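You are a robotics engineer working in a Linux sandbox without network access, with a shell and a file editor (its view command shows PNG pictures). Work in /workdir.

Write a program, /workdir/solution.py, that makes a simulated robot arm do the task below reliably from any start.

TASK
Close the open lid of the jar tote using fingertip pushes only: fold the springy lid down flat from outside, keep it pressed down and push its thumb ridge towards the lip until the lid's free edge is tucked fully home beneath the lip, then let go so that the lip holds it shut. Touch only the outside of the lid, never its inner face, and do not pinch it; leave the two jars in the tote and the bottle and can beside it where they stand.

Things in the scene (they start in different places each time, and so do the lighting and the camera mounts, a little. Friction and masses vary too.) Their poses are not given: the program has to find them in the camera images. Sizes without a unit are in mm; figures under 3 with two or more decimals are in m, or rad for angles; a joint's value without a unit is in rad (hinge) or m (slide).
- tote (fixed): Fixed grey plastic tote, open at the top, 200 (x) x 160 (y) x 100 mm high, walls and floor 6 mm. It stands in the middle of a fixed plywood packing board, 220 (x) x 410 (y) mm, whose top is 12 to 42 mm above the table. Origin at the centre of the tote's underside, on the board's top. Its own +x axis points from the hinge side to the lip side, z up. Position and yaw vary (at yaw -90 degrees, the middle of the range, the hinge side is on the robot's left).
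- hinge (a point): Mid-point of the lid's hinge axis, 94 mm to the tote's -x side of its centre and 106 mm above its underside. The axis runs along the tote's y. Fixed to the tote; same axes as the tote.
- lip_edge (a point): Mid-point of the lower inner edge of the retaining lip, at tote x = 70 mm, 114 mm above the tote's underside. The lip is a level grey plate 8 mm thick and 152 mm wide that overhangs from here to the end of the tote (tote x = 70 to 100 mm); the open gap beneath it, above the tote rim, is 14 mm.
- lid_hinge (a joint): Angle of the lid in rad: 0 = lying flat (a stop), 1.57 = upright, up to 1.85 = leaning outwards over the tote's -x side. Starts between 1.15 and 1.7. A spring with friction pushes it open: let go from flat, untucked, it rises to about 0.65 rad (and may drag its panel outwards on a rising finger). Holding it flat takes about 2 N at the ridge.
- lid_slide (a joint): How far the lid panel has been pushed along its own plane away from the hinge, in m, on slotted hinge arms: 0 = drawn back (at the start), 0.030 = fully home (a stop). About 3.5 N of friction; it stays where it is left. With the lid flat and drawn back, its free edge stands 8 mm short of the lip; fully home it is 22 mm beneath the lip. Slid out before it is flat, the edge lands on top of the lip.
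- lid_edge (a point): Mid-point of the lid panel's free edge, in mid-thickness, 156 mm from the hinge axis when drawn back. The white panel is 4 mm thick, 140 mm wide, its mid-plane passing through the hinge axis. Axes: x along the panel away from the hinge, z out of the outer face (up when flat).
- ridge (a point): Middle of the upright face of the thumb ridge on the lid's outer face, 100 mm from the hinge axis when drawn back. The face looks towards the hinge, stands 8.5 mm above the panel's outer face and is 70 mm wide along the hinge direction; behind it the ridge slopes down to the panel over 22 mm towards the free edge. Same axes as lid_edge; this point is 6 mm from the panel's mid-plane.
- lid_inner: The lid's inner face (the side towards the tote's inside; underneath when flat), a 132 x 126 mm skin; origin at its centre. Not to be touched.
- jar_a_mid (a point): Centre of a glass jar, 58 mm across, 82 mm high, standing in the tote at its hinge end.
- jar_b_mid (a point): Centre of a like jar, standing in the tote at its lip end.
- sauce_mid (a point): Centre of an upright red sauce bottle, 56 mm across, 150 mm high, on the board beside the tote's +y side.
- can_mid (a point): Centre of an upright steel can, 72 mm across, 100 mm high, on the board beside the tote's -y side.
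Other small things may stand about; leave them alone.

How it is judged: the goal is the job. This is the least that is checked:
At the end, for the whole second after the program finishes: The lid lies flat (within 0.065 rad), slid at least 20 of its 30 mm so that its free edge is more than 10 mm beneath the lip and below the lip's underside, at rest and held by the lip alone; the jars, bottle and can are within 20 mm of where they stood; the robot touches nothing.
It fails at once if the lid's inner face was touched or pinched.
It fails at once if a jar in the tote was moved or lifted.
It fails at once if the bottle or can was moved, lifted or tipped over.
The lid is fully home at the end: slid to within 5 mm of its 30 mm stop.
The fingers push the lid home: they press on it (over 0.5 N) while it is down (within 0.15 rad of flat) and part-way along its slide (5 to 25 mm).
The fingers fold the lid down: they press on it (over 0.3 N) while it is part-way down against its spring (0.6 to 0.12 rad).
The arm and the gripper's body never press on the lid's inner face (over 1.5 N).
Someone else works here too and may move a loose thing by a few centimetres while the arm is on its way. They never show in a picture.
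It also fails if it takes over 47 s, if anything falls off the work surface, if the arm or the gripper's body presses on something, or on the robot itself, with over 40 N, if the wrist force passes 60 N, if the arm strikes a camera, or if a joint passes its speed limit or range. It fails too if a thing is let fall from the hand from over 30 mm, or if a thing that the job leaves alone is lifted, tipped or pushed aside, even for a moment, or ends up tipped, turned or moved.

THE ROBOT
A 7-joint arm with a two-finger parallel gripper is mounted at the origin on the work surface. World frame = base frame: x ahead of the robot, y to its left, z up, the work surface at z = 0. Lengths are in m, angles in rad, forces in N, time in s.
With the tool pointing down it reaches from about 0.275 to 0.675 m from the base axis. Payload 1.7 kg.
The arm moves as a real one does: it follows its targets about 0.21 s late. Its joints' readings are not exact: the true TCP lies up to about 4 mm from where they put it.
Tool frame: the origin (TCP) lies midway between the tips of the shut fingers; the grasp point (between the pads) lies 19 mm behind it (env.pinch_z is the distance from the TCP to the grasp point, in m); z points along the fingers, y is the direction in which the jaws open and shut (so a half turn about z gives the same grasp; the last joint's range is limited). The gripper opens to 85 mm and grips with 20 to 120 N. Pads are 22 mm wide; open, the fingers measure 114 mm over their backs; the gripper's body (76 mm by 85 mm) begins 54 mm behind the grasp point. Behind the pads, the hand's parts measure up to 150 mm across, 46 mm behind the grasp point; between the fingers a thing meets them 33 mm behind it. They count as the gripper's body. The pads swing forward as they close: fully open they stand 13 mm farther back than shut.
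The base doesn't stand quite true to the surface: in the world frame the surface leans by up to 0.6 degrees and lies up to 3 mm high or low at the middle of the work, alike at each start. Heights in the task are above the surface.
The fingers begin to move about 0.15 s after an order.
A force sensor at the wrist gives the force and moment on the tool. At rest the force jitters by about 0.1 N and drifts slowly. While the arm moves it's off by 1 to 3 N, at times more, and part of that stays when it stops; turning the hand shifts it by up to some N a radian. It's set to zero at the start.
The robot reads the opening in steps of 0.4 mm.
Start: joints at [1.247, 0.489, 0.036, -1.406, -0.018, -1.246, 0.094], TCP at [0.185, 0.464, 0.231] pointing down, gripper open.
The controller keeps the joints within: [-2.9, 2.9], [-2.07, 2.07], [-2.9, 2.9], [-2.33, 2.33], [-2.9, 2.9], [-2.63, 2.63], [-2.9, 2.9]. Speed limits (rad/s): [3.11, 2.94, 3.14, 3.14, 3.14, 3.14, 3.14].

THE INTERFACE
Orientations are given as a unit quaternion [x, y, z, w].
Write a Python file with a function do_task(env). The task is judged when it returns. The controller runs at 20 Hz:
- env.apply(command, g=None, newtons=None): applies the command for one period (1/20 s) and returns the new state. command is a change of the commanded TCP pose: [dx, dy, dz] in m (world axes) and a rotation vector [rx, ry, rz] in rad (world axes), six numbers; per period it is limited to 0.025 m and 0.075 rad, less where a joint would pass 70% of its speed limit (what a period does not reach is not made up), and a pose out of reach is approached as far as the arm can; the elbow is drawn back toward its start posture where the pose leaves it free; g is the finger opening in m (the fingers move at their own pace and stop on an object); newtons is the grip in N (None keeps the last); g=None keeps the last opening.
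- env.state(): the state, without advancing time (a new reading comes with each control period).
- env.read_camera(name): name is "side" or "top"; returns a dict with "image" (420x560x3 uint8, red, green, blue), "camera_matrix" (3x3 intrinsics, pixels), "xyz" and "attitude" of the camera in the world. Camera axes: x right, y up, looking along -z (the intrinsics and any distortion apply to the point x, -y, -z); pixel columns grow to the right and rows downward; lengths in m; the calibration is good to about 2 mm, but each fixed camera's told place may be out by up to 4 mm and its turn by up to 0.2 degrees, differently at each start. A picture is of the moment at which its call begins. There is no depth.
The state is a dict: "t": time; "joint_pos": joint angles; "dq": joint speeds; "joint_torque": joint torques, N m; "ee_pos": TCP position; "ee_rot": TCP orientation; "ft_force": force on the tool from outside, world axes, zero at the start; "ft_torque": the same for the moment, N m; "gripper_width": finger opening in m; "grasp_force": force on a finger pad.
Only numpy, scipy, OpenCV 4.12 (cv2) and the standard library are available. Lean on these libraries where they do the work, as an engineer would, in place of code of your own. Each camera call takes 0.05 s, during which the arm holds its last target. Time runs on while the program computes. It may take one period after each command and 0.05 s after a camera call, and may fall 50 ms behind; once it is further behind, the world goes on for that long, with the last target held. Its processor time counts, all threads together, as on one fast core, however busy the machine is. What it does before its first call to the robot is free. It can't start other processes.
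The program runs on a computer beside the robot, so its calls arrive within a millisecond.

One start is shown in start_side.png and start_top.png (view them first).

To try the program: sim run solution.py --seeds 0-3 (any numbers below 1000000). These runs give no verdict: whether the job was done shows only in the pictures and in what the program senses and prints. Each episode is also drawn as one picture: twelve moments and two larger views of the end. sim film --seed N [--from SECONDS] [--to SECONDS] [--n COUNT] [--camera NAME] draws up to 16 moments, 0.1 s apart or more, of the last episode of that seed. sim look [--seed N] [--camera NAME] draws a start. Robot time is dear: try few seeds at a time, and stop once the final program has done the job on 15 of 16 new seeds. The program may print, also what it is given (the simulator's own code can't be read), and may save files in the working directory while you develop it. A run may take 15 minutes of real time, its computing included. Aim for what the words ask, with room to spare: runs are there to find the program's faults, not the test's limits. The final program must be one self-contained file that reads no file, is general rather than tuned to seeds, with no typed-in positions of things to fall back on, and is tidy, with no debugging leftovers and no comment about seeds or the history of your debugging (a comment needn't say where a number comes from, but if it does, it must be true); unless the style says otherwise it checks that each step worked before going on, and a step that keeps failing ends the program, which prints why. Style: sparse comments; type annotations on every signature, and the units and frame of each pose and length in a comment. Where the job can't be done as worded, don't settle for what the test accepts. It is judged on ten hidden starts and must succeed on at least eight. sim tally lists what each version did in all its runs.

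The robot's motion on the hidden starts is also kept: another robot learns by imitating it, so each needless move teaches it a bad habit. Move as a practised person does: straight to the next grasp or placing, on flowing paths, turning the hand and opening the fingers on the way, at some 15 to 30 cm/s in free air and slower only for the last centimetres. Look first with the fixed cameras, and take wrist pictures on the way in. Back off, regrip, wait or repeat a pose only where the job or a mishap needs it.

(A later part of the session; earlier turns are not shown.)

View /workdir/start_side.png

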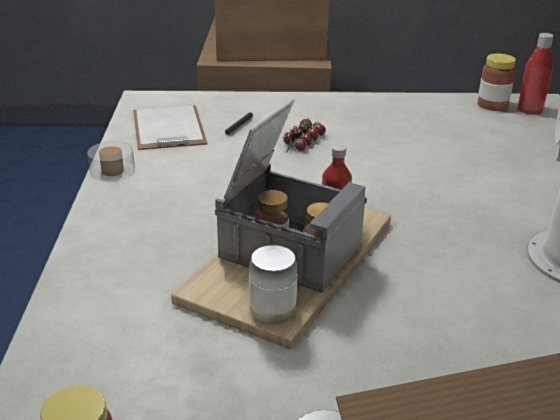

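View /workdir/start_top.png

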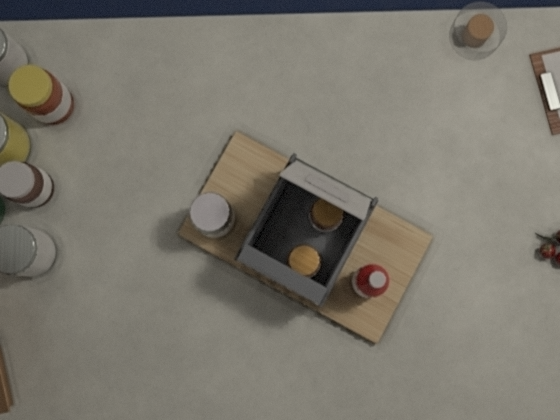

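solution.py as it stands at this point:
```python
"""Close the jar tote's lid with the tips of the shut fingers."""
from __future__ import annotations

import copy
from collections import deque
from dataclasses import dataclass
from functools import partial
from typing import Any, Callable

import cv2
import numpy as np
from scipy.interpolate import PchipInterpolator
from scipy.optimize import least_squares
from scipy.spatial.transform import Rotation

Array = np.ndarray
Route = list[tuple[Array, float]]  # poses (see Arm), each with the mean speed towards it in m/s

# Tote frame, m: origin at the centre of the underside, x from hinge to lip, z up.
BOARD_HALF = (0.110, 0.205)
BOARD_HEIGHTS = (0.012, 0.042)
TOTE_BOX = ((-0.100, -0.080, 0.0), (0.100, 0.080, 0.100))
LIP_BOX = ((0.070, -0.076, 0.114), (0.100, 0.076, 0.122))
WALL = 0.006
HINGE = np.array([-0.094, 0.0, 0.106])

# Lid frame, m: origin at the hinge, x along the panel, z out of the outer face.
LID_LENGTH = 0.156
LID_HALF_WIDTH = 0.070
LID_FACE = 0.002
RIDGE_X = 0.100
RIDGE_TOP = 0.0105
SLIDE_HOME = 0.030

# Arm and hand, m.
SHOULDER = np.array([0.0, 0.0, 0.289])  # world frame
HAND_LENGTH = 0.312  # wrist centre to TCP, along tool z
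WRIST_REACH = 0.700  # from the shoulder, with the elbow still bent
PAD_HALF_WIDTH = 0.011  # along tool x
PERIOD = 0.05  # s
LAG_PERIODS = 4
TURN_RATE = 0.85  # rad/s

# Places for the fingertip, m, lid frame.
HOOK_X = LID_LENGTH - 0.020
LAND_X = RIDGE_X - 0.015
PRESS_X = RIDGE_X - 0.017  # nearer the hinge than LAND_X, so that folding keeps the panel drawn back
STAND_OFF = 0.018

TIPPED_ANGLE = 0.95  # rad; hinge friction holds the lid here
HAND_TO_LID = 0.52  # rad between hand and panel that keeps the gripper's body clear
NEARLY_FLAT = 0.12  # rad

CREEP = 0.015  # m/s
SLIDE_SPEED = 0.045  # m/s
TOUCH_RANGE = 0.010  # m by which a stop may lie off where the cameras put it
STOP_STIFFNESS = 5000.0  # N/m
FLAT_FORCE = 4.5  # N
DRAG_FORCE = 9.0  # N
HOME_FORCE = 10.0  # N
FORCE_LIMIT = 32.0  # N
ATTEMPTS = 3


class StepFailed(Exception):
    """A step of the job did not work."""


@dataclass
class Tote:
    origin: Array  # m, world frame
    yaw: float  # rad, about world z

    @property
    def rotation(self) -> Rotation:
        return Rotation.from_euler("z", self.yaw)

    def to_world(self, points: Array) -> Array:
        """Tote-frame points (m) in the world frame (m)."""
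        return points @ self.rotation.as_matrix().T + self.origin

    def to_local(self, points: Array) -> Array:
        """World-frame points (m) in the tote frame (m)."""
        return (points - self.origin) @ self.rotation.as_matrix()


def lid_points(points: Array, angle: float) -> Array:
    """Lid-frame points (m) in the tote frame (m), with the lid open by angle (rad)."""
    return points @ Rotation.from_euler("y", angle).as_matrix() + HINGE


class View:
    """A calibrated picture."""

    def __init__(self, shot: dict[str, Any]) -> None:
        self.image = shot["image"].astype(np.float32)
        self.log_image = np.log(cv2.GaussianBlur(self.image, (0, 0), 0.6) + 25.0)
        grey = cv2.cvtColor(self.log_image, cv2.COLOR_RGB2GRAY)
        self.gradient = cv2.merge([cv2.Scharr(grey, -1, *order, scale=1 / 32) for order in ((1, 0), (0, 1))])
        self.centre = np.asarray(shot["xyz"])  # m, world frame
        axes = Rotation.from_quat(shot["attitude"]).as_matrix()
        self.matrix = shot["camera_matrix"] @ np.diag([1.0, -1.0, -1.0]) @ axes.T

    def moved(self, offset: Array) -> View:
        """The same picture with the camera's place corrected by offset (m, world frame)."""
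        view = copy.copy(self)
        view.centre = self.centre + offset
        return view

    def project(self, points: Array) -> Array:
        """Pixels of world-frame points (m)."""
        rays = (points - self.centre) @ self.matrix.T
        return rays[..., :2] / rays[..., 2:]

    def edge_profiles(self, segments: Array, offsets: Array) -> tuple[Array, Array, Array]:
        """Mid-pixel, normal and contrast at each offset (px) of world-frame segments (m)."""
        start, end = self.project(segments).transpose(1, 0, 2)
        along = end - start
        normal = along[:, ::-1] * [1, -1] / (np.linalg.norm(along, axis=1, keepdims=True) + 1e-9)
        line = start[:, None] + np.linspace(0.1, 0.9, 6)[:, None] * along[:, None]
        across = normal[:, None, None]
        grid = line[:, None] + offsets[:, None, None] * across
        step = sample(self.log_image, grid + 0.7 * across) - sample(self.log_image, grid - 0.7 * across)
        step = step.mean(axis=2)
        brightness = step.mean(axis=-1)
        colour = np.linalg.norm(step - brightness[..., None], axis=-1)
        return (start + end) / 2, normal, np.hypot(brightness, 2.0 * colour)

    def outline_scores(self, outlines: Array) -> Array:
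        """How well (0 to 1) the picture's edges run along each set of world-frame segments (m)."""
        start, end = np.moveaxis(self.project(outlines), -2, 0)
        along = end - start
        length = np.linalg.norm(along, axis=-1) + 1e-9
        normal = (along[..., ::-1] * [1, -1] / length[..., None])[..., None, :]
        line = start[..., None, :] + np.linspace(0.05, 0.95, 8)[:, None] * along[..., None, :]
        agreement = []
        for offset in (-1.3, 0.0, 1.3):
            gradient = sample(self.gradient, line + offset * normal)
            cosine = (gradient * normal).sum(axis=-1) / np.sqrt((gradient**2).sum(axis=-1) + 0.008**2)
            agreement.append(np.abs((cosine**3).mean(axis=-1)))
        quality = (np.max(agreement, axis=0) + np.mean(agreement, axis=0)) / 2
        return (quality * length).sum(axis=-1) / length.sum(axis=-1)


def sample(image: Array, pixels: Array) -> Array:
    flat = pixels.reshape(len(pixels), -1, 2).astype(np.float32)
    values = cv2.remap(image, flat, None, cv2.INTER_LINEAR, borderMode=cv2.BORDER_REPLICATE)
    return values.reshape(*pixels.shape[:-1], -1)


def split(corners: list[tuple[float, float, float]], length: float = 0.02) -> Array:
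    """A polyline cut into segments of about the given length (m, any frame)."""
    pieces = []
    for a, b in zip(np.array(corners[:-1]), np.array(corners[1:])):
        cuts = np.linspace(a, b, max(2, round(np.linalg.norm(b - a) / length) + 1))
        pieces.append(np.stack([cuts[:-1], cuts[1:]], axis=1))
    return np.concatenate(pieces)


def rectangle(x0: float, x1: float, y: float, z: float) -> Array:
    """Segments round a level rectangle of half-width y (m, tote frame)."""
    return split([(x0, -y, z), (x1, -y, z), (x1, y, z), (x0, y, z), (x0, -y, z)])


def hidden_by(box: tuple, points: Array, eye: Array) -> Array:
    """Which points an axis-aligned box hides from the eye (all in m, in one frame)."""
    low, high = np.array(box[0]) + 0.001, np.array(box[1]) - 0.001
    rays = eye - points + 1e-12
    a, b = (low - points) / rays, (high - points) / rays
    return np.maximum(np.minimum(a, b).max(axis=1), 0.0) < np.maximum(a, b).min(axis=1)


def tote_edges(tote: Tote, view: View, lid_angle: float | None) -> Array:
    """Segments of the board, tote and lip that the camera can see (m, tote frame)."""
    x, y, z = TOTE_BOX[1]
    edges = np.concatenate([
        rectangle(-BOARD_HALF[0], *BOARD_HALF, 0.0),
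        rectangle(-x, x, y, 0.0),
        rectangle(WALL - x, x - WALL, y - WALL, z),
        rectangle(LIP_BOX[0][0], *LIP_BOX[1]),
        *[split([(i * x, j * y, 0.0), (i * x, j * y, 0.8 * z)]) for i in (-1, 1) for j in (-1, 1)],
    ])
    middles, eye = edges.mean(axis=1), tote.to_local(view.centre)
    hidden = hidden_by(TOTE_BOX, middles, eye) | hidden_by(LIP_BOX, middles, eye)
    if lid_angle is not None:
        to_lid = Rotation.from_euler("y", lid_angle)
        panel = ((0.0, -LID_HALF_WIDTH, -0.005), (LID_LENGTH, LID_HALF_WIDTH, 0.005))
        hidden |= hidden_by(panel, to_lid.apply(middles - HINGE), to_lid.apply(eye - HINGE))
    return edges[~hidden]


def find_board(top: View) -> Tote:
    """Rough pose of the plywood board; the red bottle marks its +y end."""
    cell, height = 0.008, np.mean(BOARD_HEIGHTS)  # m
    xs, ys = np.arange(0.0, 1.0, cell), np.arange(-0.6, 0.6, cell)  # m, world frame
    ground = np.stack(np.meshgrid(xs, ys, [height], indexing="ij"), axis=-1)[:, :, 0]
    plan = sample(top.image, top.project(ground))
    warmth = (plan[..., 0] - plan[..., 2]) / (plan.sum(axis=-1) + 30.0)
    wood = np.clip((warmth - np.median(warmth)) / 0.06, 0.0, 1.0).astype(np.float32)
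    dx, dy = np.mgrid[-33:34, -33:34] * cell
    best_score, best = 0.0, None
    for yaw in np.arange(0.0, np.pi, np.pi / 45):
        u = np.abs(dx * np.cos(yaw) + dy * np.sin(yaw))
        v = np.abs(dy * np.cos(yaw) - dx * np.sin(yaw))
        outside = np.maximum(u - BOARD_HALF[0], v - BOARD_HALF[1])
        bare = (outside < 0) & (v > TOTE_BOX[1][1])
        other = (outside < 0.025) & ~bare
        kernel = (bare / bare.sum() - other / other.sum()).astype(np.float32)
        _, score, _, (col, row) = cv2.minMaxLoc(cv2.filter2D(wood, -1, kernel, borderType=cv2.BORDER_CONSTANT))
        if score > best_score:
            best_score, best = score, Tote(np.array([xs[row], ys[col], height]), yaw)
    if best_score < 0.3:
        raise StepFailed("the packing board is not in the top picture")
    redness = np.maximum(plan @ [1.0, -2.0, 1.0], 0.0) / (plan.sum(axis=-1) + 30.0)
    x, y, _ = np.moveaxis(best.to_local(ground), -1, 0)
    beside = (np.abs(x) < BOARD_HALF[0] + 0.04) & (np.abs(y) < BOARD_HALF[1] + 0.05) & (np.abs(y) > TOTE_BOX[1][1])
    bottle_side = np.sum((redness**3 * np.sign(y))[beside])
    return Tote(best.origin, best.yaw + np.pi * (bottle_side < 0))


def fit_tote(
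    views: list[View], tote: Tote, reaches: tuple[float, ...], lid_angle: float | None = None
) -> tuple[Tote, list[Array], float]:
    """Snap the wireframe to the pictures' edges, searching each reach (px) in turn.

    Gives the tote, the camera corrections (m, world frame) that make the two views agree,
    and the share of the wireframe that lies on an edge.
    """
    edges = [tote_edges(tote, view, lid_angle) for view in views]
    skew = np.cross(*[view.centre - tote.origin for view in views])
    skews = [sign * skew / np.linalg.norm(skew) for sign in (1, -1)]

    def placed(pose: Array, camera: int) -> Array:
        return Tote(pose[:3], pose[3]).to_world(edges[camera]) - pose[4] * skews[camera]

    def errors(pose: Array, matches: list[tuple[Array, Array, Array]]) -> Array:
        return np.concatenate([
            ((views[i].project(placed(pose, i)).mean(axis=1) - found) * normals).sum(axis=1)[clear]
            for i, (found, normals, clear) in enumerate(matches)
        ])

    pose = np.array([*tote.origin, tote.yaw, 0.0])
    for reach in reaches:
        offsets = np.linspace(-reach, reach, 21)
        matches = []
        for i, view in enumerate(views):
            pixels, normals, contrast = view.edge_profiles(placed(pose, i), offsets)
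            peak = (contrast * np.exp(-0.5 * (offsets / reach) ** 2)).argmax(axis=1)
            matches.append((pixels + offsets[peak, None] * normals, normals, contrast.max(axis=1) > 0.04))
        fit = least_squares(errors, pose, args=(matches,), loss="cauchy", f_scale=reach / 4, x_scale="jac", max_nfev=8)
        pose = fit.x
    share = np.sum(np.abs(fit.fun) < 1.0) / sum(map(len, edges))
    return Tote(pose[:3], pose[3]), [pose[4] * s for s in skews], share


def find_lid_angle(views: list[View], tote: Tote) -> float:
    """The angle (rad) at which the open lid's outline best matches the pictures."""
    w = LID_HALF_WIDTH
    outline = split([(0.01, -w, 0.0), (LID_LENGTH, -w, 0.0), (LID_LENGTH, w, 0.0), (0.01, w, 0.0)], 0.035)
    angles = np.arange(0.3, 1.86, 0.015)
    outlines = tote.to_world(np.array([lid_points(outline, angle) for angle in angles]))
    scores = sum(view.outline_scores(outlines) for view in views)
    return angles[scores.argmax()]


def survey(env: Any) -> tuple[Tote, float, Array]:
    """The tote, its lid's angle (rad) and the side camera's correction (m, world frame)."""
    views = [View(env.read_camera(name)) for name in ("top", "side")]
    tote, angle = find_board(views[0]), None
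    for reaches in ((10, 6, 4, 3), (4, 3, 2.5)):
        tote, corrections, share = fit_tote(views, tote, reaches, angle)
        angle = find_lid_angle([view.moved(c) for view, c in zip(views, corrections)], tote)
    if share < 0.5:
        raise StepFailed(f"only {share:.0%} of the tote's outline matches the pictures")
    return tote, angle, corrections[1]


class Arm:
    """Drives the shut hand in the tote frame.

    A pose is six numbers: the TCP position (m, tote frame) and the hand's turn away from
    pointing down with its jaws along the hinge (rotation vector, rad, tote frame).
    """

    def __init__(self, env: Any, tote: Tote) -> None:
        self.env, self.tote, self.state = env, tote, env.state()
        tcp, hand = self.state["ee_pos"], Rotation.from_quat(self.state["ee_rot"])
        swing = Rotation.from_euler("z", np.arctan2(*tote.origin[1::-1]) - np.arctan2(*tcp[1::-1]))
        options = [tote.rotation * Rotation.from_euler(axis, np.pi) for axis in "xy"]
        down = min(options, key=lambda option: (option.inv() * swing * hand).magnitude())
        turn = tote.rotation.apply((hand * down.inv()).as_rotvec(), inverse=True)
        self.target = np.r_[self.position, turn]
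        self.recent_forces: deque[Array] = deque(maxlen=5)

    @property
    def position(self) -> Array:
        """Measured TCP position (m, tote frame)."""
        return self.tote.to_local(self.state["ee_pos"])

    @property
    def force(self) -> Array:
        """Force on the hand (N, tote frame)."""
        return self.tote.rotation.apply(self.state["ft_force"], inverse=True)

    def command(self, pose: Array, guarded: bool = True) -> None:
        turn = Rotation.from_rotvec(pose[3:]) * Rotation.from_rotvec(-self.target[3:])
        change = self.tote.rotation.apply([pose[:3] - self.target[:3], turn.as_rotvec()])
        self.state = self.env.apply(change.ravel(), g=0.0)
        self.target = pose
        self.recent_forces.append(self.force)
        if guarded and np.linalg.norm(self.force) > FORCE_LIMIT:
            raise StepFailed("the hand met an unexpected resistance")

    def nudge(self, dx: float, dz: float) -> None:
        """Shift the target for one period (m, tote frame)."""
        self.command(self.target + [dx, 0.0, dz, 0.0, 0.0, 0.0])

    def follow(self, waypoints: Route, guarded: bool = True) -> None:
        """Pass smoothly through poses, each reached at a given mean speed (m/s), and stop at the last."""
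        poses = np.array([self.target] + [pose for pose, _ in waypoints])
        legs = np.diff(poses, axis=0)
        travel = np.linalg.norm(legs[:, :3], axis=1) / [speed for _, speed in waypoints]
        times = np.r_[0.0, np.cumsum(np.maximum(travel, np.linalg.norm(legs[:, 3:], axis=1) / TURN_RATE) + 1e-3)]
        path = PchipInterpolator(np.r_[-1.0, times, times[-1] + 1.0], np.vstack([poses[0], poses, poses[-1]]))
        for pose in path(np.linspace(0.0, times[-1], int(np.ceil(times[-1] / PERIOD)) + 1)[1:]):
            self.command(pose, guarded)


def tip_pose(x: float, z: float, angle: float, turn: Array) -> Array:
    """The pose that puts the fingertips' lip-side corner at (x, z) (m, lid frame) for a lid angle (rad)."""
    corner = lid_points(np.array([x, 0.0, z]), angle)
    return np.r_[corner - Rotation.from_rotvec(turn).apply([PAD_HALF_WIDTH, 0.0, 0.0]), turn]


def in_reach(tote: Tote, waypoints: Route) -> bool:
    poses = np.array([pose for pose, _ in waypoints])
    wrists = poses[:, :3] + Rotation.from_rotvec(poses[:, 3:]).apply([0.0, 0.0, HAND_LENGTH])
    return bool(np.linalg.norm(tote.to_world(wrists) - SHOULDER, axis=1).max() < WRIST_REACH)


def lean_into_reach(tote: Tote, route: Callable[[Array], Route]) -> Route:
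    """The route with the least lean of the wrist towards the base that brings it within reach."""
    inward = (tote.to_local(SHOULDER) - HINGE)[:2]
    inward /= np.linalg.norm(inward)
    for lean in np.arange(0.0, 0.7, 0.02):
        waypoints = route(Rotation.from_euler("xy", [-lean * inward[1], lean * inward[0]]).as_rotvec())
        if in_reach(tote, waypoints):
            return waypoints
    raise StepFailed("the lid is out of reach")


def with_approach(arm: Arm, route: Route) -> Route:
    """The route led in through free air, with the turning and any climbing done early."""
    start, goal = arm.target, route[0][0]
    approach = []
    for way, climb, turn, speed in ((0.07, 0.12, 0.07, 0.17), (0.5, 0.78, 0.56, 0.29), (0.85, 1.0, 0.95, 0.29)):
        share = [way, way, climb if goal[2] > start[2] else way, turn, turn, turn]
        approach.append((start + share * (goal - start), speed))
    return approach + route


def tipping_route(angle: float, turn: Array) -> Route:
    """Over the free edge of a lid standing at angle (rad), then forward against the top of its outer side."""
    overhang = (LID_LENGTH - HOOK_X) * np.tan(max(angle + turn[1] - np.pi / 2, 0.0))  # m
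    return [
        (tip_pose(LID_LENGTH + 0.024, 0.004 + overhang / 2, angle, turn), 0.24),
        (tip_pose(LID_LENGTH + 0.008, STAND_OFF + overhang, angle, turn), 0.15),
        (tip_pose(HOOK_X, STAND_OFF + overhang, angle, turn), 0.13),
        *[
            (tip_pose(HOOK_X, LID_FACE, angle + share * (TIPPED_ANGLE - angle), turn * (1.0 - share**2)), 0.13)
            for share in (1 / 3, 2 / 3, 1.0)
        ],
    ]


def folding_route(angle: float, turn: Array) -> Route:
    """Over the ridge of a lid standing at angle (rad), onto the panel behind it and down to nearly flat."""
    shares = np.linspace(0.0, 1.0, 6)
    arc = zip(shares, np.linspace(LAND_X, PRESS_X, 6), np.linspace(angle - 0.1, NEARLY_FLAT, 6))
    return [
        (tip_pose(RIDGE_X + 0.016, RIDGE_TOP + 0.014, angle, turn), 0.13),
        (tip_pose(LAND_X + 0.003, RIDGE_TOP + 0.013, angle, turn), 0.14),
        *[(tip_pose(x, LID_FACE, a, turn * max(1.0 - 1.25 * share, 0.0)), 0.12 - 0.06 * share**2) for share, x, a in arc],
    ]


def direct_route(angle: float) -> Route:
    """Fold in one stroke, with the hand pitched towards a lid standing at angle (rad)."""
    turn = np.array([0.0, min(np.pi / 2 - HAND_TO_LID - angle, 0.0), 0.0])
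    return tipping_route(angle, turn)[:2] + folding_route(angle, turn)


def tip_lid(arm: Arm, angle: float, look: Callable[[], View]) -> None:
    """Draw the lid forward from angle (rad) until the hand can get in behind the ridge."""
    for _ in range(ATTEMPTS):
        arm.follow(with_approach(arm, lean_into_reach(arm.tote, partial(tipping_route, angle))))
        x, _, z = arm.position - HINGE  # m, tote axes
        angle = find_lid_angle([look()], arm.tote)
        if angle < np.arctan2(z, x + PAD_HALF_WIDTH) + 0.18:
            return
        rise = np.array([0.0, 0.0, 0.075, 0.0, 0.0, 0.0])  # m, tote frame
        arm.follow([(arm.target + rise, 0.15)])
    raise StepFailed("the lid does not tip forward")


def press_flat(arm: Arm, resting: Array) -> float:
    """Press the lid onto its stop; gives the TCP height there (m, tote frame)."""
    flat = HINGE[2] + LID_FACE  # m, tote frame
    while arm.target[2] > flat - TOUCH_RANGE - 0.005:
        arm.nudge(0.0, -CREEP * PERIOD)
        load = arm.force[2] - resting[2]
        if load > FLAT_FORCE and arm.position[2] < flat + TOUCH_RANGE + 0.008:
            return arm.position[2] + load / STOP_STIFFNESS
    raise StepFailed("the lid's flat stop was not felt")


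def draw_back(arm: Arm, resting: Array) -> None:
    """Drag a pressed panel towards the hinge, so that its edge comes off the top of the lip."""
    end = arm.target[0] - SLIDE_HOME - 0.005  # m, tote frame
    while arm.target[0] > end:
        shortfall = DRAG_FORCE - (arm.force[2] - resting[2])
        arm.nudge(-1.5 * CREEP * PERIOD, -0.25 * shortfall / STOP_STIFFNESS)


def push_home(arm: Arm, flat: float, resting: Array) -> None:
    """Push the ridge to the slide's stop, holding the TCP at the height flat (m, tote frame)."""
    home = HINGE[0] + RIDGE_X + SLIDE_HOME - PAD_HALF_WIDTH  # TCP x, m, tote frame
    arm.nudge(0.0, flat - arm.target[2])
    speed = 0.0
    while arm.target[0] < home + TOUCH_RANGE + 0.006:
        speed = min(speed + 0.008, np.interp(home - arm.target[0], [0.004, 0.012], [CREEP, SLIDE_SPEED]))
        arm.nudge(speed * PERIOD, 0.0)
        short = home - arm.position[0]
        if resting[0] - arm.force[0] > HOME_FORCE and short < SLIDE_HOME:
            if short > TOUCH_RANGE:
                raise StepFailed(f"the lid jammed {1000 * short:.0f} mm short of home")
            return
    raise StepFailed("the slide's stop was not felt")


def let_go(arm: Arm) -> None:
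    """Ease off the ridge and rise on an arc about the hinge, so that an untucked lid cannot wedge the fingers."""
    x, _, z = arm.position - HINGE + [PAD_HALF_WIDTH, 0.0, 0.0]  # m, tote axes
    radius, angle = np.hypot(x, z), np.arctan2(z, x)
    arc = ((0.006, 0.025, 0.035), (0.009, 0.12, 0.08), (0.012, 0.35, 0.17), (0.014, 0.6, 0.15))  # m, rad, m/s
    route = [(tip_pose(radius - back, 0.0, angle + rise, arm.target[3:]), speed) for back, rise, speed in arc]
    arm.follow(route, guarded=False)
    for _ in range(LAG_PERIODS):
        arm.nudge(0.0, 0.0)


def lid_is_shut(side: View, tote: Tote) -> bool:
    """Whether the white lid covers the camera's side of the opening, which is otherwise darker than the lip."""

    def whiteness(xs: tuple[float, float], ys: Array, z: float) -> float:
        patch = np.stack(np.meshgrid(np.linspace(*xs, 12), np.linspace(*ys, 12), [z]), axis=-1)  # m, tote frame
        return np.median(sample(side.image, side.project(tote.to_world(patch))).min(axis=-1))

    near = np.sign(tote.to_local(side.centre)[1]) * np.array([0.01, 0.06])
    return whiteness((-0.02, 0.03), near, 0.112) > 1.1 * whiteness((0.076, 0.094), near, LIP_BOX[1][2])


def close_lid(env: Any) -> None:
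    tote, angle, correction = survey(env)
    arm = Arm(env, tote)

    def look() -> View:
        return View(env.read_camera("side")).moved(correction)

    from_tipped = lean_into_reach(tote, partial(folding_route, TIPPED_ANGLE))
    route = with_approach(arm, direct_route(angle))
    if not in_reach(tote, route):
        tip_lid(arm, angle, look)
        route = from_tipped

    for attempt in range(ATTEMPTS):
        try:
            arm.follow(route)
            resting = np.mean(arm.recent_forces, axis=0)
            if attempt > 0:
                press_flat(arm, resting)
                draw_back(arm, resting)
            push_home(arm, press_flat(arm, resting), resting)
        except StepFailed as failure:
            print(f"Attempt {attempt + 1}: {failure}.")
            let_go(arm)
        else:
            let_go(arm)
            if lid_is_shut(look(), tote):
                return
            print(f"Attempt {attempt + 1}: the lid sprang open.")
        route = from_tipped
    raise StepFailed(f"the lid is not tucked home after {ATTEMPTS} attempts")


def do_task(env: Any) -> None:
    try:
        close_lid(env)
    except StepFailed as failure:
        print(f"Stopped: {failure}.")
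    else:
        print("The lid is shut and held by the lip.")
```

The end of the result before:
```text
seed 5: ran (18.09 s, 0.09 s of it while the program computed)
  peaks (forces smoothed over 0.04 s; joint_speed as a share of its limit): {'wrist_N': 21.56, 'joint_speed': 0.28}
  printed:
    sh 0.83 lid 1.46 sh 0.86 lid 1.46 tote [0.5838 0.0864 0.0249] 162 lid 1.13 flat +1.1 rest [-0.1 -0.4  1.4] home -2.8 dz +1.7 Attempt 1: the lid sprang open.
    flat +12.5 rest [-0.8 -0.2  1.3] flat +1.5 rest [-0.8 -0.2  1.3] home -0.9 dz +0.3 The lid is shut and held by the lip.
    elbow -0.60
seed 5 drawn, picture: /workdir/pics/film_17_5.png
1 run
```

```bash
cd /workdir; python3 - <<'E'
s=open('solution.py').read()
s=s.replace('''def sample(image: Array, pixels: Array) -> Array:
''','''def sample(image: Array, pixels: Array) -> Array:
    """The image's interpolated values at (column, row) pixels."""
''')
s=s.replace('''def in_reach(tote: Tote, waypoints: Route) -> bool:
''','''def in_reach(tote: Tote, waypoints: Route) -> bool:
    """Whether the wrist stays within reach of the shoulder at every waypoint."""
''')
s=s.replace('''    """Press the lid onto its stop; gives the TCP height there (m, tote frame)."""''','''    """Press the lid onto its stop and give the TCP height there (m, tote frame).

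    resting is the force read with only the lid's spring on the fingers (N, tote frame).
    """''')
s=s.replace("np.mgrid[-33:34, -33:34] * cell\n","np.mgrid[-33:34, -33:34] * cell  # m, world axes\n")
s=s.replace('''        _, score, _, (col, row) = cv2.minMaxLoc(cv2.filter2D(wood, -1, kernel, borderType=cv2.BORDER_CONSTANT))
''','''        response = cv2.filter2D(wood, -1, kernel, borderType=cv2.BORDER_CONSTANT)
        _, score, _, (col, row) = cv2.minMaxLoc(response)
''')
s=s.replace('''        *[(tip_pose(x, LID_FACE, a, turn * max(1.0 - 1.25 * share, 0.0)), 0.12 - 0.06 * share**2) for share, x, a in arc],
''','''        *[
            (tip_pose(x, LID_FACE, a, turn * max(1.0 - 1.25 * share, 0.0)), 0.12 - 0.06 * share**2)
            for share, x, a in arc
        ],
''')
s=s.replace("    speed = 0.0\n","    speed = 0.0  # m/s\n")
open('solution.py','w').write(s)
E
cat solution.py; sim run solution.py --seeds 100-107
```

```text
"""Close the jar tote's lid with the tips of the shut fingers."""
from __future__ import annotations

import copy
from collections import deque
from dataclasses import dataclass
from functools import partial
from typing import Any, Callable

import cv2
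import numpy as np
from scipy.interpolate import PchipInterpolator
from scipy.optimize import least_squares
from scipy.spatial.transform import Rotation

Array = np.ndarray
Route = list[tuple[Array, float]]  # poses (see Arm), each with the mean speed towards it in m/s

# Tote frame, m: origin at the centre of the underside, x from hinge to lip, z up.
BOARD_HALF = (0.110, 0.205)
BOARD_HEIGHTS = (0.012, 0.042)
TOTE_BOX = ((-0.100, -0.080, 0.0), (0.100, 0.080, 0.100))
LIP_BOX = ((0.070, -0.076, 0.114), (0.100, 0.076, 0.122))
WALL = 0.006
HINGE = np.array([-0.094, 0.0, 0.106])

# Lid frame, m: origin at the hinge, x along the panel, z out of the outer face.
LID_LENGTH = 0.156
LID_HALF_WIDTH = 0.070
LID_FACE = 0.002
RIDGE_X = 0.100
RIDGE_TOP = 0.0105
SLIDE_HOME = 0.030

# Arm and hand, m.
SHOULDER = np.array([0.0, 0.0, 0.289])  # world frame
HAND_LENGTH = 0.312  # wrist centre to TCP, along tool z
WRIST_REACH = 0.700  # from the shoulder, with the elbow still bent
PAD_HALF_WIDTH = 0.011  # along tool x
PERIOD = 0.05  # s
LAG_PERIODS = 4
TURN_RATE = 0.85  # rad/s

# Places for the fingertip, m, lid frame.
HOOK_X = LID_LENGTH - 0.020
LAND_X = RIDGE_X - 0.015
PRESS_X = RIDGE_X - 0.017  # nearer the hinge than LAND_X, so that folding keeps the panel drawn back
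STAND_OFF = 0.018

TIPPED_ANGLE = 0.95  # rad; hinge friction holds the lid here
HAND_TO_LID = 0.52  # rad between hand and panel that keeps the gripper's body clear
NEARLY_FLAT = 0.12  # rad

CREEP = 0.015  # m/s
SLIDE_SPEED = 0.045  # m/s
TOUCH_RANGE = 0.010  # m by which a stop may lie off where the cameras put it
STOP_STIFFNESS = 5000.0  # N/m
FLAT_FORCE = 4.5  # N
DRAG_FORCE = 9.0  # N
HOME_FORCE = 10.0  # N
FORCE_LIMIT = 32.0  # N
ATTEMPTS = 3


class StepFailed(Exception):
    """A step of the job did not work."""


@dataclass
class Tote:
    origin: Array  # m, world frame
    yaw: float  # rad, about world z

    @property
    def rotation(self) -> Rotation:
        return Rotation.from_euler("z", self.yaw)

    def to_world(self, points: Array) -> Array:
        """Tote-frame points (m) in the world frame (m)."""
        return points @ self.rotation.as_matrix().T + self.origin

    def to_local(self, points: Array) -> Array:
        """World-frame points (m) in the tote frame (m)."""
        return (points - self.origin) @ self.rotation.as_matrix()


def lid_points(points: Array, angle: float) -> Array:
    """Lid-frame points (m) in the tote frame (m), with the lid open by angle (rad)."""
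    return points @ Rotation.from_euler("y", angle).as_matrix() + HINGE


class View:
    """A calibrated picture."""

    def __init__(self, shot: dict[str, Any]) -> None:
        self.image = shot["image"].astype(np.float32)
        self.log_image = np.log(cv2.GaussianBlur(self.image, (0, 0), 0.6) + 25.0)
        grey = cv2.cvtColor(self.log_image, cv2.COLOR_RGB2GRAY)
        self.gradient = cv2.merge([cv2.Scharr(grey, -1, *order, scale=1 / 32) for order in ((1, 0), (0, 1))])
        self.centre = np.asarray(shot["xyz"])  # m, world frame
        axes = Rotation.from_quat(shot["attitude"]).as_matrix()
        self.matrix = shot["camera_matrix"] @ np.diag([1.0, -1.0, -1.0]) @ axes.T

    def moved(self, offset: Array) -> View:
        """The same picture with the camera's place corrected by offset (m, world frame)."""
        view = copy.copy(self)
        view.centre = self.centre + offset
        return view

    def project(self, points: Array) -> Array:
        """Pixels of world-frame points (m)."""
        rays = (points - self.centre) @ self.matrix.T
        return rays[..., :2] / rays[..., 2:]

    def edge_profiles(self, segments: Array, offsets: Array) -> tuple[Array, Array, Array]:
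        """Mid-pixel, normal and contrast at each offset (px) of world-frame segments (m)."""
        start, end = self.project(segments).transpose(1, 0, 2)
        along = end - start
        normal = along[:, ::-1] * [1, -1] / (np.linalg.norm(along, axis=1, keepdims=True) + 1e-9)
        line = start[:, None] + np.linspace(0.1, 0.9, 6)[:, None] * along[:, None]
        across = normal[:, None, None]
        grid = line[:, None] + offsets[:, None, None] * across
        step = sample(self.log_image, grid + 0.7 * across) - sample(self.log_image, grid - 0.7 * across)
        step = step.mean(axis=2)
        brightness = step.mean(axis=-1)
        colour = np.linalg.norm(step - brightness[..., None], axis=-1)
        return (start + end) / 2, normal, np.hypot(brightness, 2.0 * colour)

    def outline_scores(self, outlines: Array) -> Array:
        """How well (0 to 1) the picture's edges run along each set of world-frame segments (m)."""
        start, end = np.moveaxis(self.project(outlines), -2, 0)
        along = end - start
        length = np.linalg.norm(along, axis=-1) + 1e-9
        normal = (along[..., ::-1] * [1, -1] / length[..., None])[..., None, :]
        line = start[..., None, :] + np.linspace(0.05, 0.95, 8)[:, None] * along[..., None, :]
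        agreement = []
        for offset in (-1.3, 0.0, 1.3):
            gradient = sample(self.gradient, line + offset * normal)
            cosine = (gradient * normal).sum(axis=-1) / np.sqrt((gradient**2).sum(axis=-1) + 0.008**2)
            agreement.append(np.abs((cosine**3).mean(axis=-1)))
        quality = (np.max(agreement, axis=0) + np.mean(agreement, axis=0)) / 2
        return (quality * length).sum(axis=-1) / length.sum(axis=-1)


def sample(image: Array, pixels: Array) -> Array:
    """The image's interpolated values at (column, row) pixels."""
    flat = pixels.reshape(len(pixels), -1, 2).astype(np.float32)
    values = cv2.remap(image, flat, None, cv2.INTER_LINEAR, borderMode=cv2.BORDER_REPLICATE)
    return values.reshape(*pixels.shape[:-1], -1)


def split(corners: list[tuple[float, float, float]], length: float = 0.02) -> Array:
    """A polyline cut into segments of about the given length (m, any frame)."""
    pieces = []
    for a, b in zip(np.array(corners[:-1]), np.array(corners[1:])):
        cuts = np.linspace(a, b, max(2, round(np.linalg.norm(b - a) / length) + 1))
        pieces.append(np.stack([cuts[:-1], cuts[1:]], axis=1))
    return np.concatenate(pieces)


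def rectangle(x0: float, x1: float, y: float, z: float) -> Array:
    """Segments round a level rectangle of half-width y (m, tote frame)."""
    return split([(x0, -y, z), (x1, -y, z), (x1, y, z), (x0, y, z), (x0, -y, z)])


def hidden_by(box: tuple, points: Array, eye: Array) -> Array:
    """Which points an axis-aligned box hides from the eye (all in m, in one frame)."""
    low, high = np.array(box[0]) + 0.001, np.array(box[1]) - 0.001
    rays = eye - points + 1e-12
    a, b = (low - points) / rays, (high - points) / rays
    return np.maximum(np.minimum(a, b).max(axis=1), 0.0) < np.maximum(a, b).min(axis=1)


def tote_edges(tote: Tote, view: View, lid_angle: float | None) -> Array:
    """Segments of the board, tote and lip that the camera can see (m, tote frame)."""
    x, y, z = TOTE_BOX[1]
    edges = np.concatenate([
        rectangle(-BOARD_HALF[0], *BOARD_HALF, 0.0),
        rectangle(-x, x, y, 0.0),
        rectangle(WALL - x, x - WALL, y - WALL, z),
        rectangle(LIP_BOX[0][0], *LIP_BOX[1]),
        *[split([(i * x, j * y, 0.0), (i * x, j * y, 0.8 * z)]) for i in (-1, 1) for j in (-1, 1)],
    ])
    middles, eye = edges.mean(axis=1), tote.to_local(view.centre)
    hidden = hidden_by(TOTE_BOX, middles, eye) | hidden_by(LIP_BOX, middles, eye)
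    if lid_angle is not None:
        to_lid = Rotation.from_euler("y", lid_angle)
        panel = ((0.0, -LID_HALF_WIDTH, -0.005), (LID_LENGTH, LID_HALF_WIDTH, 0.005))
        hidden |= hidden_by(panel, to_lid.apply(middles - HINGE), to_lid.apply(eye - HINGE))
    return edges[~hidden]


def find_board(top: View) -> Tote:
    """Rough pose of the plywood board; the red bottle marks its +y end."""
    cell, height = 0.008, np.mean(BOARD_HEIGHTS)  # m
    xs, ys = np.arange(0.0, 1.0, cell), np.arange(-0.6, 0.6, cell)  # m, world frame
    ground = np.stack(np.meshgrid(xs, ys, [height], indexing="ij"), axis=-1)[:, :, 0]
    plan = sample(top.image, top.project(ground))
    warmth = (plan[..., 0] - plan[..., 2]) / (plan.sum(axis=-1) + 30.0)
    wood = np.clip((warmth - np.median(warmth)) / 0.06, 0.0, 1.0).astype(np.float32)
    dx, dy = np.mgrid[-33:34, -33:34] * cell  # m, world axes
    best_score, best = 0.0, None
    for yaw in np.arange(0.0, np.pi, np.pi / 45):
        u = np.abs(dx * np.cos(yaw) + dy * np.sin(yaw))
        v = np.abs(dy * np.cos(yaw) - dx * np.sin(yaw))
        outside = np.maximum(u - BOARD_HALF[0], v - BOARD_HALF[1])
        bare = (outside < 0) & (v > TOTE_BOX[1][1])
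        other = (outside < 0.025) & ~bare
        kernel = (bare / bare.sum() - other / other.sum()).astype(np.float32)
        response = cv2.filter2D(wood, -1, kernel, borderType=cv2.BORDER_CONSTANT)
        _, score, _, (col, row) = cv2.minMaxLoc(response)
        if score > best_score:
            best_score, best = score, Tote(np.array([xs[row], ys[col], height]), yaw)
    if best_score < 0.3:
        raise StepFailed("the packing board is not in the top picture")
    redness = np.maximum(plan @ [1.0, -2.0, 1.0], 0.0) / (plan.sum(axis=-1) + 30.0)
    x, y, _ = np.moveaxis(best.to_local(ground), -1, 0)
    beside = (np.abs(x) < BOARD_HALF[0] + 0.04) & (np.abs(y) < BOARD_HALF[1] + 0.05) & (np.abs(y) > TOTE_BOX[1][1])
    bottle_side = np.sum((redness**3 * np.sign(y))[beside])
    return Tote(best.origin, best.yaw + np.pi * (bottle_side < 0))


def fit_tote(
    views: list[View], tote: Tote, reaches: tuple[float, ...], lid_angle: float | None = None
) -> tuple[Tote, list[Array], float]:
    """Snap the wireframe to the pictures' edges, searching each reach (px) in turn.

    Gives the tote, the camera corrections (m, world frame) that make the two views agree,
    and the share of the wireframe that lies on an edge.
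    """
    edges = [tote_edges(tote, view, lid_angle) for view in views]
    skew = np.cross(*[view.centre - tote.origin for view in views])
    skews = [sign * skew / np.linalg.norm(skew) for sign in (1, -1)]

    def placed(pose: Array, camera: int) -> Array:
        return Tote(pose[:3], pose[3]).to_world(edges[camera]) - pose[4] * skews[camera]

    def errors(pose: Array, matches: list[tuple[Array, Array, Array]]) -> Array:
        return np.concatenate([
            ((views[i].project(placed(pose, i)).mean(axis=1) - found) * normals).sum(axis=1)[clear]
            for i, (found, normals, clear) in enumerate(matches)
        ])

    pose = np.array([*tote.origin, tote.yaw, 0.0])
    for reach in reaches:
        offsets = np.linspace(-reach, reach, 21)
        matches = []
        for i, view in enumerate(views):
            pixels, normals, contrast = view.edge_profiles(placed(pose, i), offsets)
            peak = (contrast * np.exp(-0.5 * (offsets / reach) ** 2)).argmax(axis=1)
            matches.append((pixels + offsets[peak, None] * normals, normals, contrast.max(axis=1) > 0.04))
        fit = least_squares(errors, pose, args=(matches,), loss="cauchy", f_scale=reach / 4, x_scale="jac", max_nfev=8)
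        pose = fit.x
    share = np.sum(np.abs(fit.fun) < 1.0) / sum(map(len, edges))
    return Tote(pose[:3], pose[3]), [pose[4] * s for s in skews], share


def find_lid_angle(views: list[View], tote: Tote) -> float:
    """The angle (rad) at which the open lid's outline best matches the pictures."""
    w = LID_HALF_WIDTH
    outline = split([(0.01, -w, 0.0), (LID_LENGTH, -w, 0.0), (LID_LENGTH, w, 0.0), (0.01, w, 0.0)], 0.035)
    angles = np.arange(0.3, 1.86, 0.015)
    outlines = tote.to_world(np.array([lid_points(outline, angle) for angle in angles]))
    scores = sum(view.outline_scores(outlines) for view in views)
    return angles[scores.argmax()]


def survey(env: Any) -> tuple[Tote, float, Array]:
    """The tote, its lid's angle (rad) and the side camera's correction (m, world frame)."""
    views = [View(env.read_camera(name)) for name in ("top", "side")]
    tote, angle = find_board(views[0]), None
    for reaches in ((10, 6, 4, 3), (4, 3, 2.5)):
        tote, corrections, share = fit_tote(views, tote, reaches, angle)
        angle = find_lid_angle([view.moved(c) for view, c in zip(views, corrections)], tote)
    if share < 0.5:
        raise StepFailed(f"only {share:.0%} of the tote's outline matches the pictures")
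    return tote, angle, corrections[1]


class Arm:
    """Drives the shut hand in the tote frame.

    A pose is six numbers: the TCP position (m, tote frame) and the hand's turn away from
    pointing down with its jaws along the hinge (rotation vector, rad, tote frame).
    """

    def __init__(self, env: Any, tote: Tote) -> None:
        self.env, self.tote, self.state = env, tote, env.state()
        tcp, hand = self.state["ee_pos"], Rotation.from_quat(self.state["ee_rot"])
        swing = Rotation.from_euler("z", np.arctan2(*tote.origin[1::-1]) - np.arctan2(*tcp[1::-1]))
        options = [tote.rotation * Rotation.from_euler(axis, np.pi) for axis in "xy"]
        down = min(options, key=lambda option: (option.inv() * swing * hand).magnitude())
        turn = tote.rotation.apply((hand * down.inv()).as_rotvec(), inverse=True)
        self.target = np.r_[self.position, turn]
        self.recent_forces: deque[Array] = deque(maxlen=5)

    @property
    def position(self) -> Array:
        """Measured TCP position (m, tote frame)."""
        return self.tote.to_local(self.state["ee_pos"])

    @property
    def force(self) -> Array:
        """Force on the hand (N, tote frame)."""
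        return self.tote.rotation.apply(self.state["ft_force"], inverse=True)

    def command(self, pose: Array, guarded: bool = True) -> None:
        turn = Rotation.from_rotvec(pose[3:]) * Rotation.from_rotvec(-self.target[3:])
        change = self.tote.rotation.apply([pose[:3] - self.target[:3], turn.as_rotvec()])
        self.state = self.env.apply(change.ravel(), g=0.0)
        self.target = pose
        self.recent_forces.append(self.force)
        if guarded and np.linalg.norm(self.force) > FORCE_LIMIT:
            raise StepFailed("the hand met an unexpected resistance")

    def nudge(self, dx: float, dz: float) -> None:
        """Shift the target for one period (m, tote frame)."""
        self.command(self.target + [dx, 0.0, dz, 0.0, 0.0, 0.0])

    def follow(self, waypoints: Route, guarded: bool = True) -> None:
        """Pass smoothly through poses, each reached at a given mean speed (m/s), and stop at the last."""
        poses = np.array([self.target] + [pose for pose, _ in waypoints])
        legs = np.diff(poses, axis=0)
        travel = np.linalg.norm(legs[:, :3], axis=1) / [speed for _, speed in waypoints]
        times = np.r_[0.0, np.cumsum(np.maximum(travel, np.linalg.norm(legs[:, 3:], axis=1) / TURN_RATE) + 1e-3)]
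        path = PchipInterpolator(np.r_[-1.0, times, times[-1] + 1.0], np.vstack([poses[0], poses, poses[-1]]))
        for pose in path(np.linspace(0.0, times[-1], int(np.ceil(times[-1] / PERIOD)) + 1)[1:]):
            self.command(pose, guarded)


def tip_pose(x: float, z: float, angle: float, turn: Array) -> Array:
    """The pose that puts the fingertips' lip-side corner at (x, z) (m, lid frame) for a lid angle (rad)."""
    corner = lid_points(np.array([x, 0.0, z]), angle)
    return np.r_[corner - Rotation.from_rotvec(turn).apply([PAD_HALF_WIDTH, 0.0, 0.0]), turn]


def in_reach(tote: Tote, waypoints: Route) -> bool:
    """Whether the wrist stays within reach of the shoulder at every waypoint."""
    poses = np.array([pose for pose, _ in waypoints])
    wrists = poses[:, :3] + Rotation.from_rotvec(poses[:, 3:]).apply([0.0, 0.0, HAND_LENGTH])
    return bool(np.linalg.norm(tote.to_world(wrists) - SHOULDER, axis=1).max() < WRIST_REACH)


def lean_into_reach(tote: Tote, route: Callable[[Array], Route]) -> Route:
    """The route with the least lean of the wrist towards the base that brings it within reach."""
    inward = (tote.to_local(SHOULDER) - HINGE)[:2]
    inward /= np.linalg.norm(inward)
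    for lean in np.arange(0.0, 0.7, 0.02):
        waypoints = route(Rotation.from_euler("xy", [-lean * inward[1], lean * inward[0]]).as_rotvec())
        if in_reach(tote, waypoints):
            return waypoints
    raise StepFailed("the lid is out of reach")


def with_approach(arm: Arm, route: Route) -> Route:
    """The route led in through free air, with the turning and any climbing done early."""
    start, goal = arm.target, route[0][0]
    approach = []
    for way, climb, turn, speed in ((0.07, 0.12, 0.07, 0.17), (0.5, 0.78, 0.56, 0.29), (0.85, 1.0, 0.95, 0.29)):
        share = [way, way, climb if goal[2] > start[2] else way, turn, turn, turn]
        approach.append((start + share * (goal - start), speed))
    return approach + route


def tipping_route(angle: float, turn: Array) -> Route:
    """Over the free edge of a lid standing at angle (rad), then forward against the top of its outer side."""
    overhang = (LID_LENGTH - HOOK_X) * np.tan(max(angle + turn[1] - np.pi / 2, 0.0))  # m
    return [
        (tip_pose(LID_LENGTH + 0.024, 0.004 + overhang / 2, angle, turn), 0.24),
        (tip_pose(LID_LENGTH + 0.008, STAND_OFF + overhang, angle, turn), 0.15),
        (tip_pose(HOOK_X, STAND_OFF + overhang, angle, turn), 0.13),
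        *[
            (tip_pose(HOOK_X, LID_FACE, angle + share * (TIPPED_ANGLE - angle), turn * (1.0 - share**2)), 0.13)
            for share in (1 / 3, 2 / 3, 1.0)
        ],
    ]


def folding_route(angle: float, turn: Array) -> Route:
    """Over the ridge of a lid standing at angle (rad), onto the panel behind it and down to nearly flat."""
    shares = np.linspace(0.0, 1.0, 6)
    arc = zip(shares, np.linspace(LAND_X, PRESS_X, 6), np.linspace(angle - 0.1, NEARLY_FLAT, 6))
    return [
        (tip_pose(RIDGE_X + 0.016, RIDGE_TOP + 0.014, angle, turn), 0.13),
        (tip_pose(LAND_X + 0.003, RIDGE_TOP + 0.013, angle, turn), 0.14),
        *[
            (tip_pose(x, LID_FACE, a, turn * max(1.0 - 1.25 * share, 0.0)), 0.12 - 0.06 * share**2)
            for share, x, a in arc
        ],
    ]


def direct_route(angle: float) -> Route:
    """Fold in one stroke, with the hand pitched towards a lid standing at angle (rad)."""
    turn = np.array([0.0, min(np.pi / 2 - HAND_TO_LID - angle, 0.0), 0.0])
    return tipping_route(angle, turn)[:2] + folding_route(angle, turn)


def tip_lid(arm: Arm, angle: float, look: Callable[[], View]) -> None:
    """Draw the lid forward from angle (rad) until the hand can get in behind the ridge."""
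    for _ in range(ATTEMPTS):
        arm.follow(with_approach(arm, lean_into_reach(arm.tote, partial(tipping_route, angle))))
        x, _, z = arm.position - HINGE  # m, tote axes
        angle = find_lid_angle([look()], arm.tote)
        if angle < np.arctan2(z, x + PAD_HALF_WIDTH) + 0.18:
            return
        rise = np.array([0.0, 0.0, 0.075, 0.0, 0.0, 0.0])  # m, tote frame
        arm.follow([(arm.target + rise, 0.15)])
    raise StepFailed("the lid does not tip forward")


def press_flat(arm: Arm, resting: Array) -> float:
    """Press the lid onto its stop and give the TCP height there (m, tote frame).

    resting is the force read with only the lid's spring on the fingers (N, tote frame).
    """
    flat = HINGE[2] + LID_FACE  # m, tote frame
    while arm.target[2] > flat - TOUCH_RANGE - 0.005:
        arm.nudge(0.0, -CREEP * PERIOD)
        load = arm.force[2] - resting[2]
        if load > FLAT_FORCE and arm.position[2] < flat + TOUCH_RANGE + 0.008:
            return arm.position[2] + load / STOP_STIFFNESS
    raise StepFailed("the lid's flat stop was not felt")


def draw_back(arm: Arm, resting: Array) -> None:
    """Drag a pressed panel towards the hinge, so that its edge comes off the top of the lip."""
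    end = arm.target[0] - SLIDE_HOME - 0.005  # m, tote frame
    while arm.target[0] > end:
        shortfall = DRAG_FORCE - (arm.force[2] - resting[2])
        arm.nudge(-1.5 * CREEP * PERIOD, -0.25 * shortfall / STOP_STIFFNESS)


def push_home(arm: Arm, flat: float, resting: Array) -> None:
    """Push the ridge to the slide's stop, holding the TCP at the height flat (m, tote frame)."""
    home = HINGE[0] + RIDGE_X + SLIDE_HOME - PAD_HALF_WIDTH  # TCP x, m, tote frame
    arm.nudge(0.0, flat - arm.target[2])
    speed = 0.0  # m/s
    while arm.target[0] < home + TOUCH_RANGE + 0.006:
        speed = min(speed + 0.008, np.interp(home - arm.target[0], [0.004, 0.012], [CREEP, SLIDE_SPEED]))
        arm.nudge(speed * PERIOD, 0.0)
        short = home - arm.position[0]
        if resting[0] - arm.force[0] > HOME_FORCE and short < SLIDE_HOME:
            if short > TOUCH_RANGE:
                raise StepFailed(f"the lid jammed {1000 * short:.0f} mm short of home")
            return
    raise StepFailed("the slide's stop was not felt")


def let_go(arm: Arm) -> None:
    """Ease off the ridge and rise on an arc about the hinge, so that an untucked lid cannot wedge the fingers."""
    x, _, z = arm.position - HINGE + [PAD_HALF_WIDTH, 0.0, 0.0]  # m, tote axes
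    radius, angle = np.hypot(x, z), np.arctan2(z, x)
    arc = ((0.006, 0.025, 0.035), (0.009, 0.12, 0.08), (0.012, 0.35, 0.17), (0.014, 0.6, 0.15))  # m, rad, m/s
    route = [(tip_pose(radius - back, 0.0, angle + rise, arm.target[3:]), speed) for back, rise, speed in arc]
    arm.follow(route, guarded=False)
    for _ in range(LAG_PERIODS):
        arm.nudge(0.0, 0.0)


def lid_is_shut(side: View, tote: Tote) -> bool:
    """Whether the white lid covers the camera's side of the opening, which is otherwise darker than the lip."""

    def whiteness(xs: tuple[float, float], ys: Array, z: float) -> float:
        patch = np.stack(np.meshgrid(np.linspace(*xs, 12), np.linspace(*ys, 12), [z]), axis=-1)  # m, tote frame
        return np.median(sample(side.image, side.project(tote.to_world(patch))).min(axis=-1))

    near = np.sign(tote.to_local(side.centre)[1]) * np.array([0.01, 0.06])
    return whiteness((-0.02, 0.03), near, 0.112) > 1.1 * whiteness((0.076, 0.094), near, LIP_BOX[1][2])


def close_lid(env: Any) -> None:
    tote, angle, correction = survey(env)
    arm = Arm(env, tote)

    def look() -> View:
        return View(env.read_camera("side")).moved(correction)

    from_tipped = lean_into_reach(tote, partial(folding_route, TIPPED_ANGLE))
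    route = with_approach(arm, direct_route(angle))
    if not in_reach(tote, route):
        tip_lid(arm, angle, look)
        route = from_tipped

    for attempt in range(ATTEMPTS):
        try:
            arm.follow(route)
            resting = np.mean(arm.recent_forces, axis=0)
            if attempt > 0:
                press_flat(arm, resting)
                draw_back(arm, resting)
            push_home(arm, press_flat(arm, resting), resting)
        except StepFailed as failure:
            print(f"Attempt {attempt + 1}: {failure}.")
            let_go(arm)
        else:
            let_go(arm)
            if lid_is_shut(look(), tote):
                return
            print(f"Attempt {attempt + 1}: the lid sprang open.")
        route = from_tipped
    raise StepFailed(f"the lid is not tucked home after {ATTEMPTS} attempts")


def do_task(env: Any) -> None:
    try:
        close_lid(env)
    except StepFailed as failure:
        print(f"Stopped: {failure}.")
    else:
        print("The lid is shut and held by the lip.")
seed 100: ran (10.75 s, 0.1 s of it while the program computed)
  peaks (forces smoothed over 0.04 s; joint_speed as a share of its limit): {'wrist_N': 15.54, 'joint_speed': 0.3}
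  printed:
    The lid is shut and held by the lip.
seed 101: ran (10.7 s, 0.1 s of it while the program computed)
  peaks (forces smoothed over 0.04 s; joint_speed as a share of its limit): {'wrist_N': 14.39, 'joint_speed': 0.3}
  printed:
    The lid is shut and held by the lip.
seed 102: ran (11.04 s, 0.09 s of it while the program computed)
  peaks (forces smoothed over 0.04 s; joint_speed as a share of its limit): {'wrist_N': 15.26, 'joint_speed': 0.27}
  printed:
    The lid is shut and held by the lip.
seed 103: ran (10.65 s, 0.1 s of it while the program computed)
  peaks (forces smoothed over 0.04 s; joint_speed as a share of its limit): {'wrist_N': 14.39, 'joint_speed': 0.25}
  printed:
    The lid is shut and held by the lip.
seed 104: ran (10.15 s, 0.1 s of it while the program computed)
  peaks (forces smoothed over 0.04 s; joint_speed as a share of its limit): {'wrist_N': 15.11, 'joint_speed': 0.28}
  printed:
    The lid is shut and held by the lip.
seed 105: ran (10.65 s, 0.1 s of it while the program computed)
  peaks (forces smoothed over 0.04 s; joint_speed as a share of its limit): {'wrist_N': 15.15, 'joint_speed': 0.27}
  printed:
    The lid is shut and held by the lip.
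seed 106: ran (10.41 s, 0.11 s of it while the program computed)
  peaks (forces smoothed over 0.04 s; joint_speed as a share of its limit): {'wrist_N': 14.54, 'joint_speed': 0.28}
  printed:
    The lid is shut and held by the lip.
seed 107: ran (9.84 s, 0.09 s of it while the program computed)
  peaks (forces smoothed over 0.04 s; joint_speed as a share of its limit): {'wrist_N': 14.83, 'joint_speed': 0.27}
  printed:
    The lid is shut and held by the lip.
seed 100 drawn, picture: /workdir/pics/film_25_100.png
seed 101 drawn, picture: /workdir/pics/film_25_101.png
seed 102 drawn, picture: /workdir/pics/film_25_102.png
seed 103 drawn, picture: /workdir/pics/film_25_103.png
seed 104 drawn, picture: /workdir/pics/film_25_104.png
seed 105 drawn, picture: /workdir/pics/film_25_105.png
seed 106 drawn, picture: /workdir/pics/film_25_106.png
seed 107 drawn, picture: /workdir/pics/film_25_107.png
8 run
```

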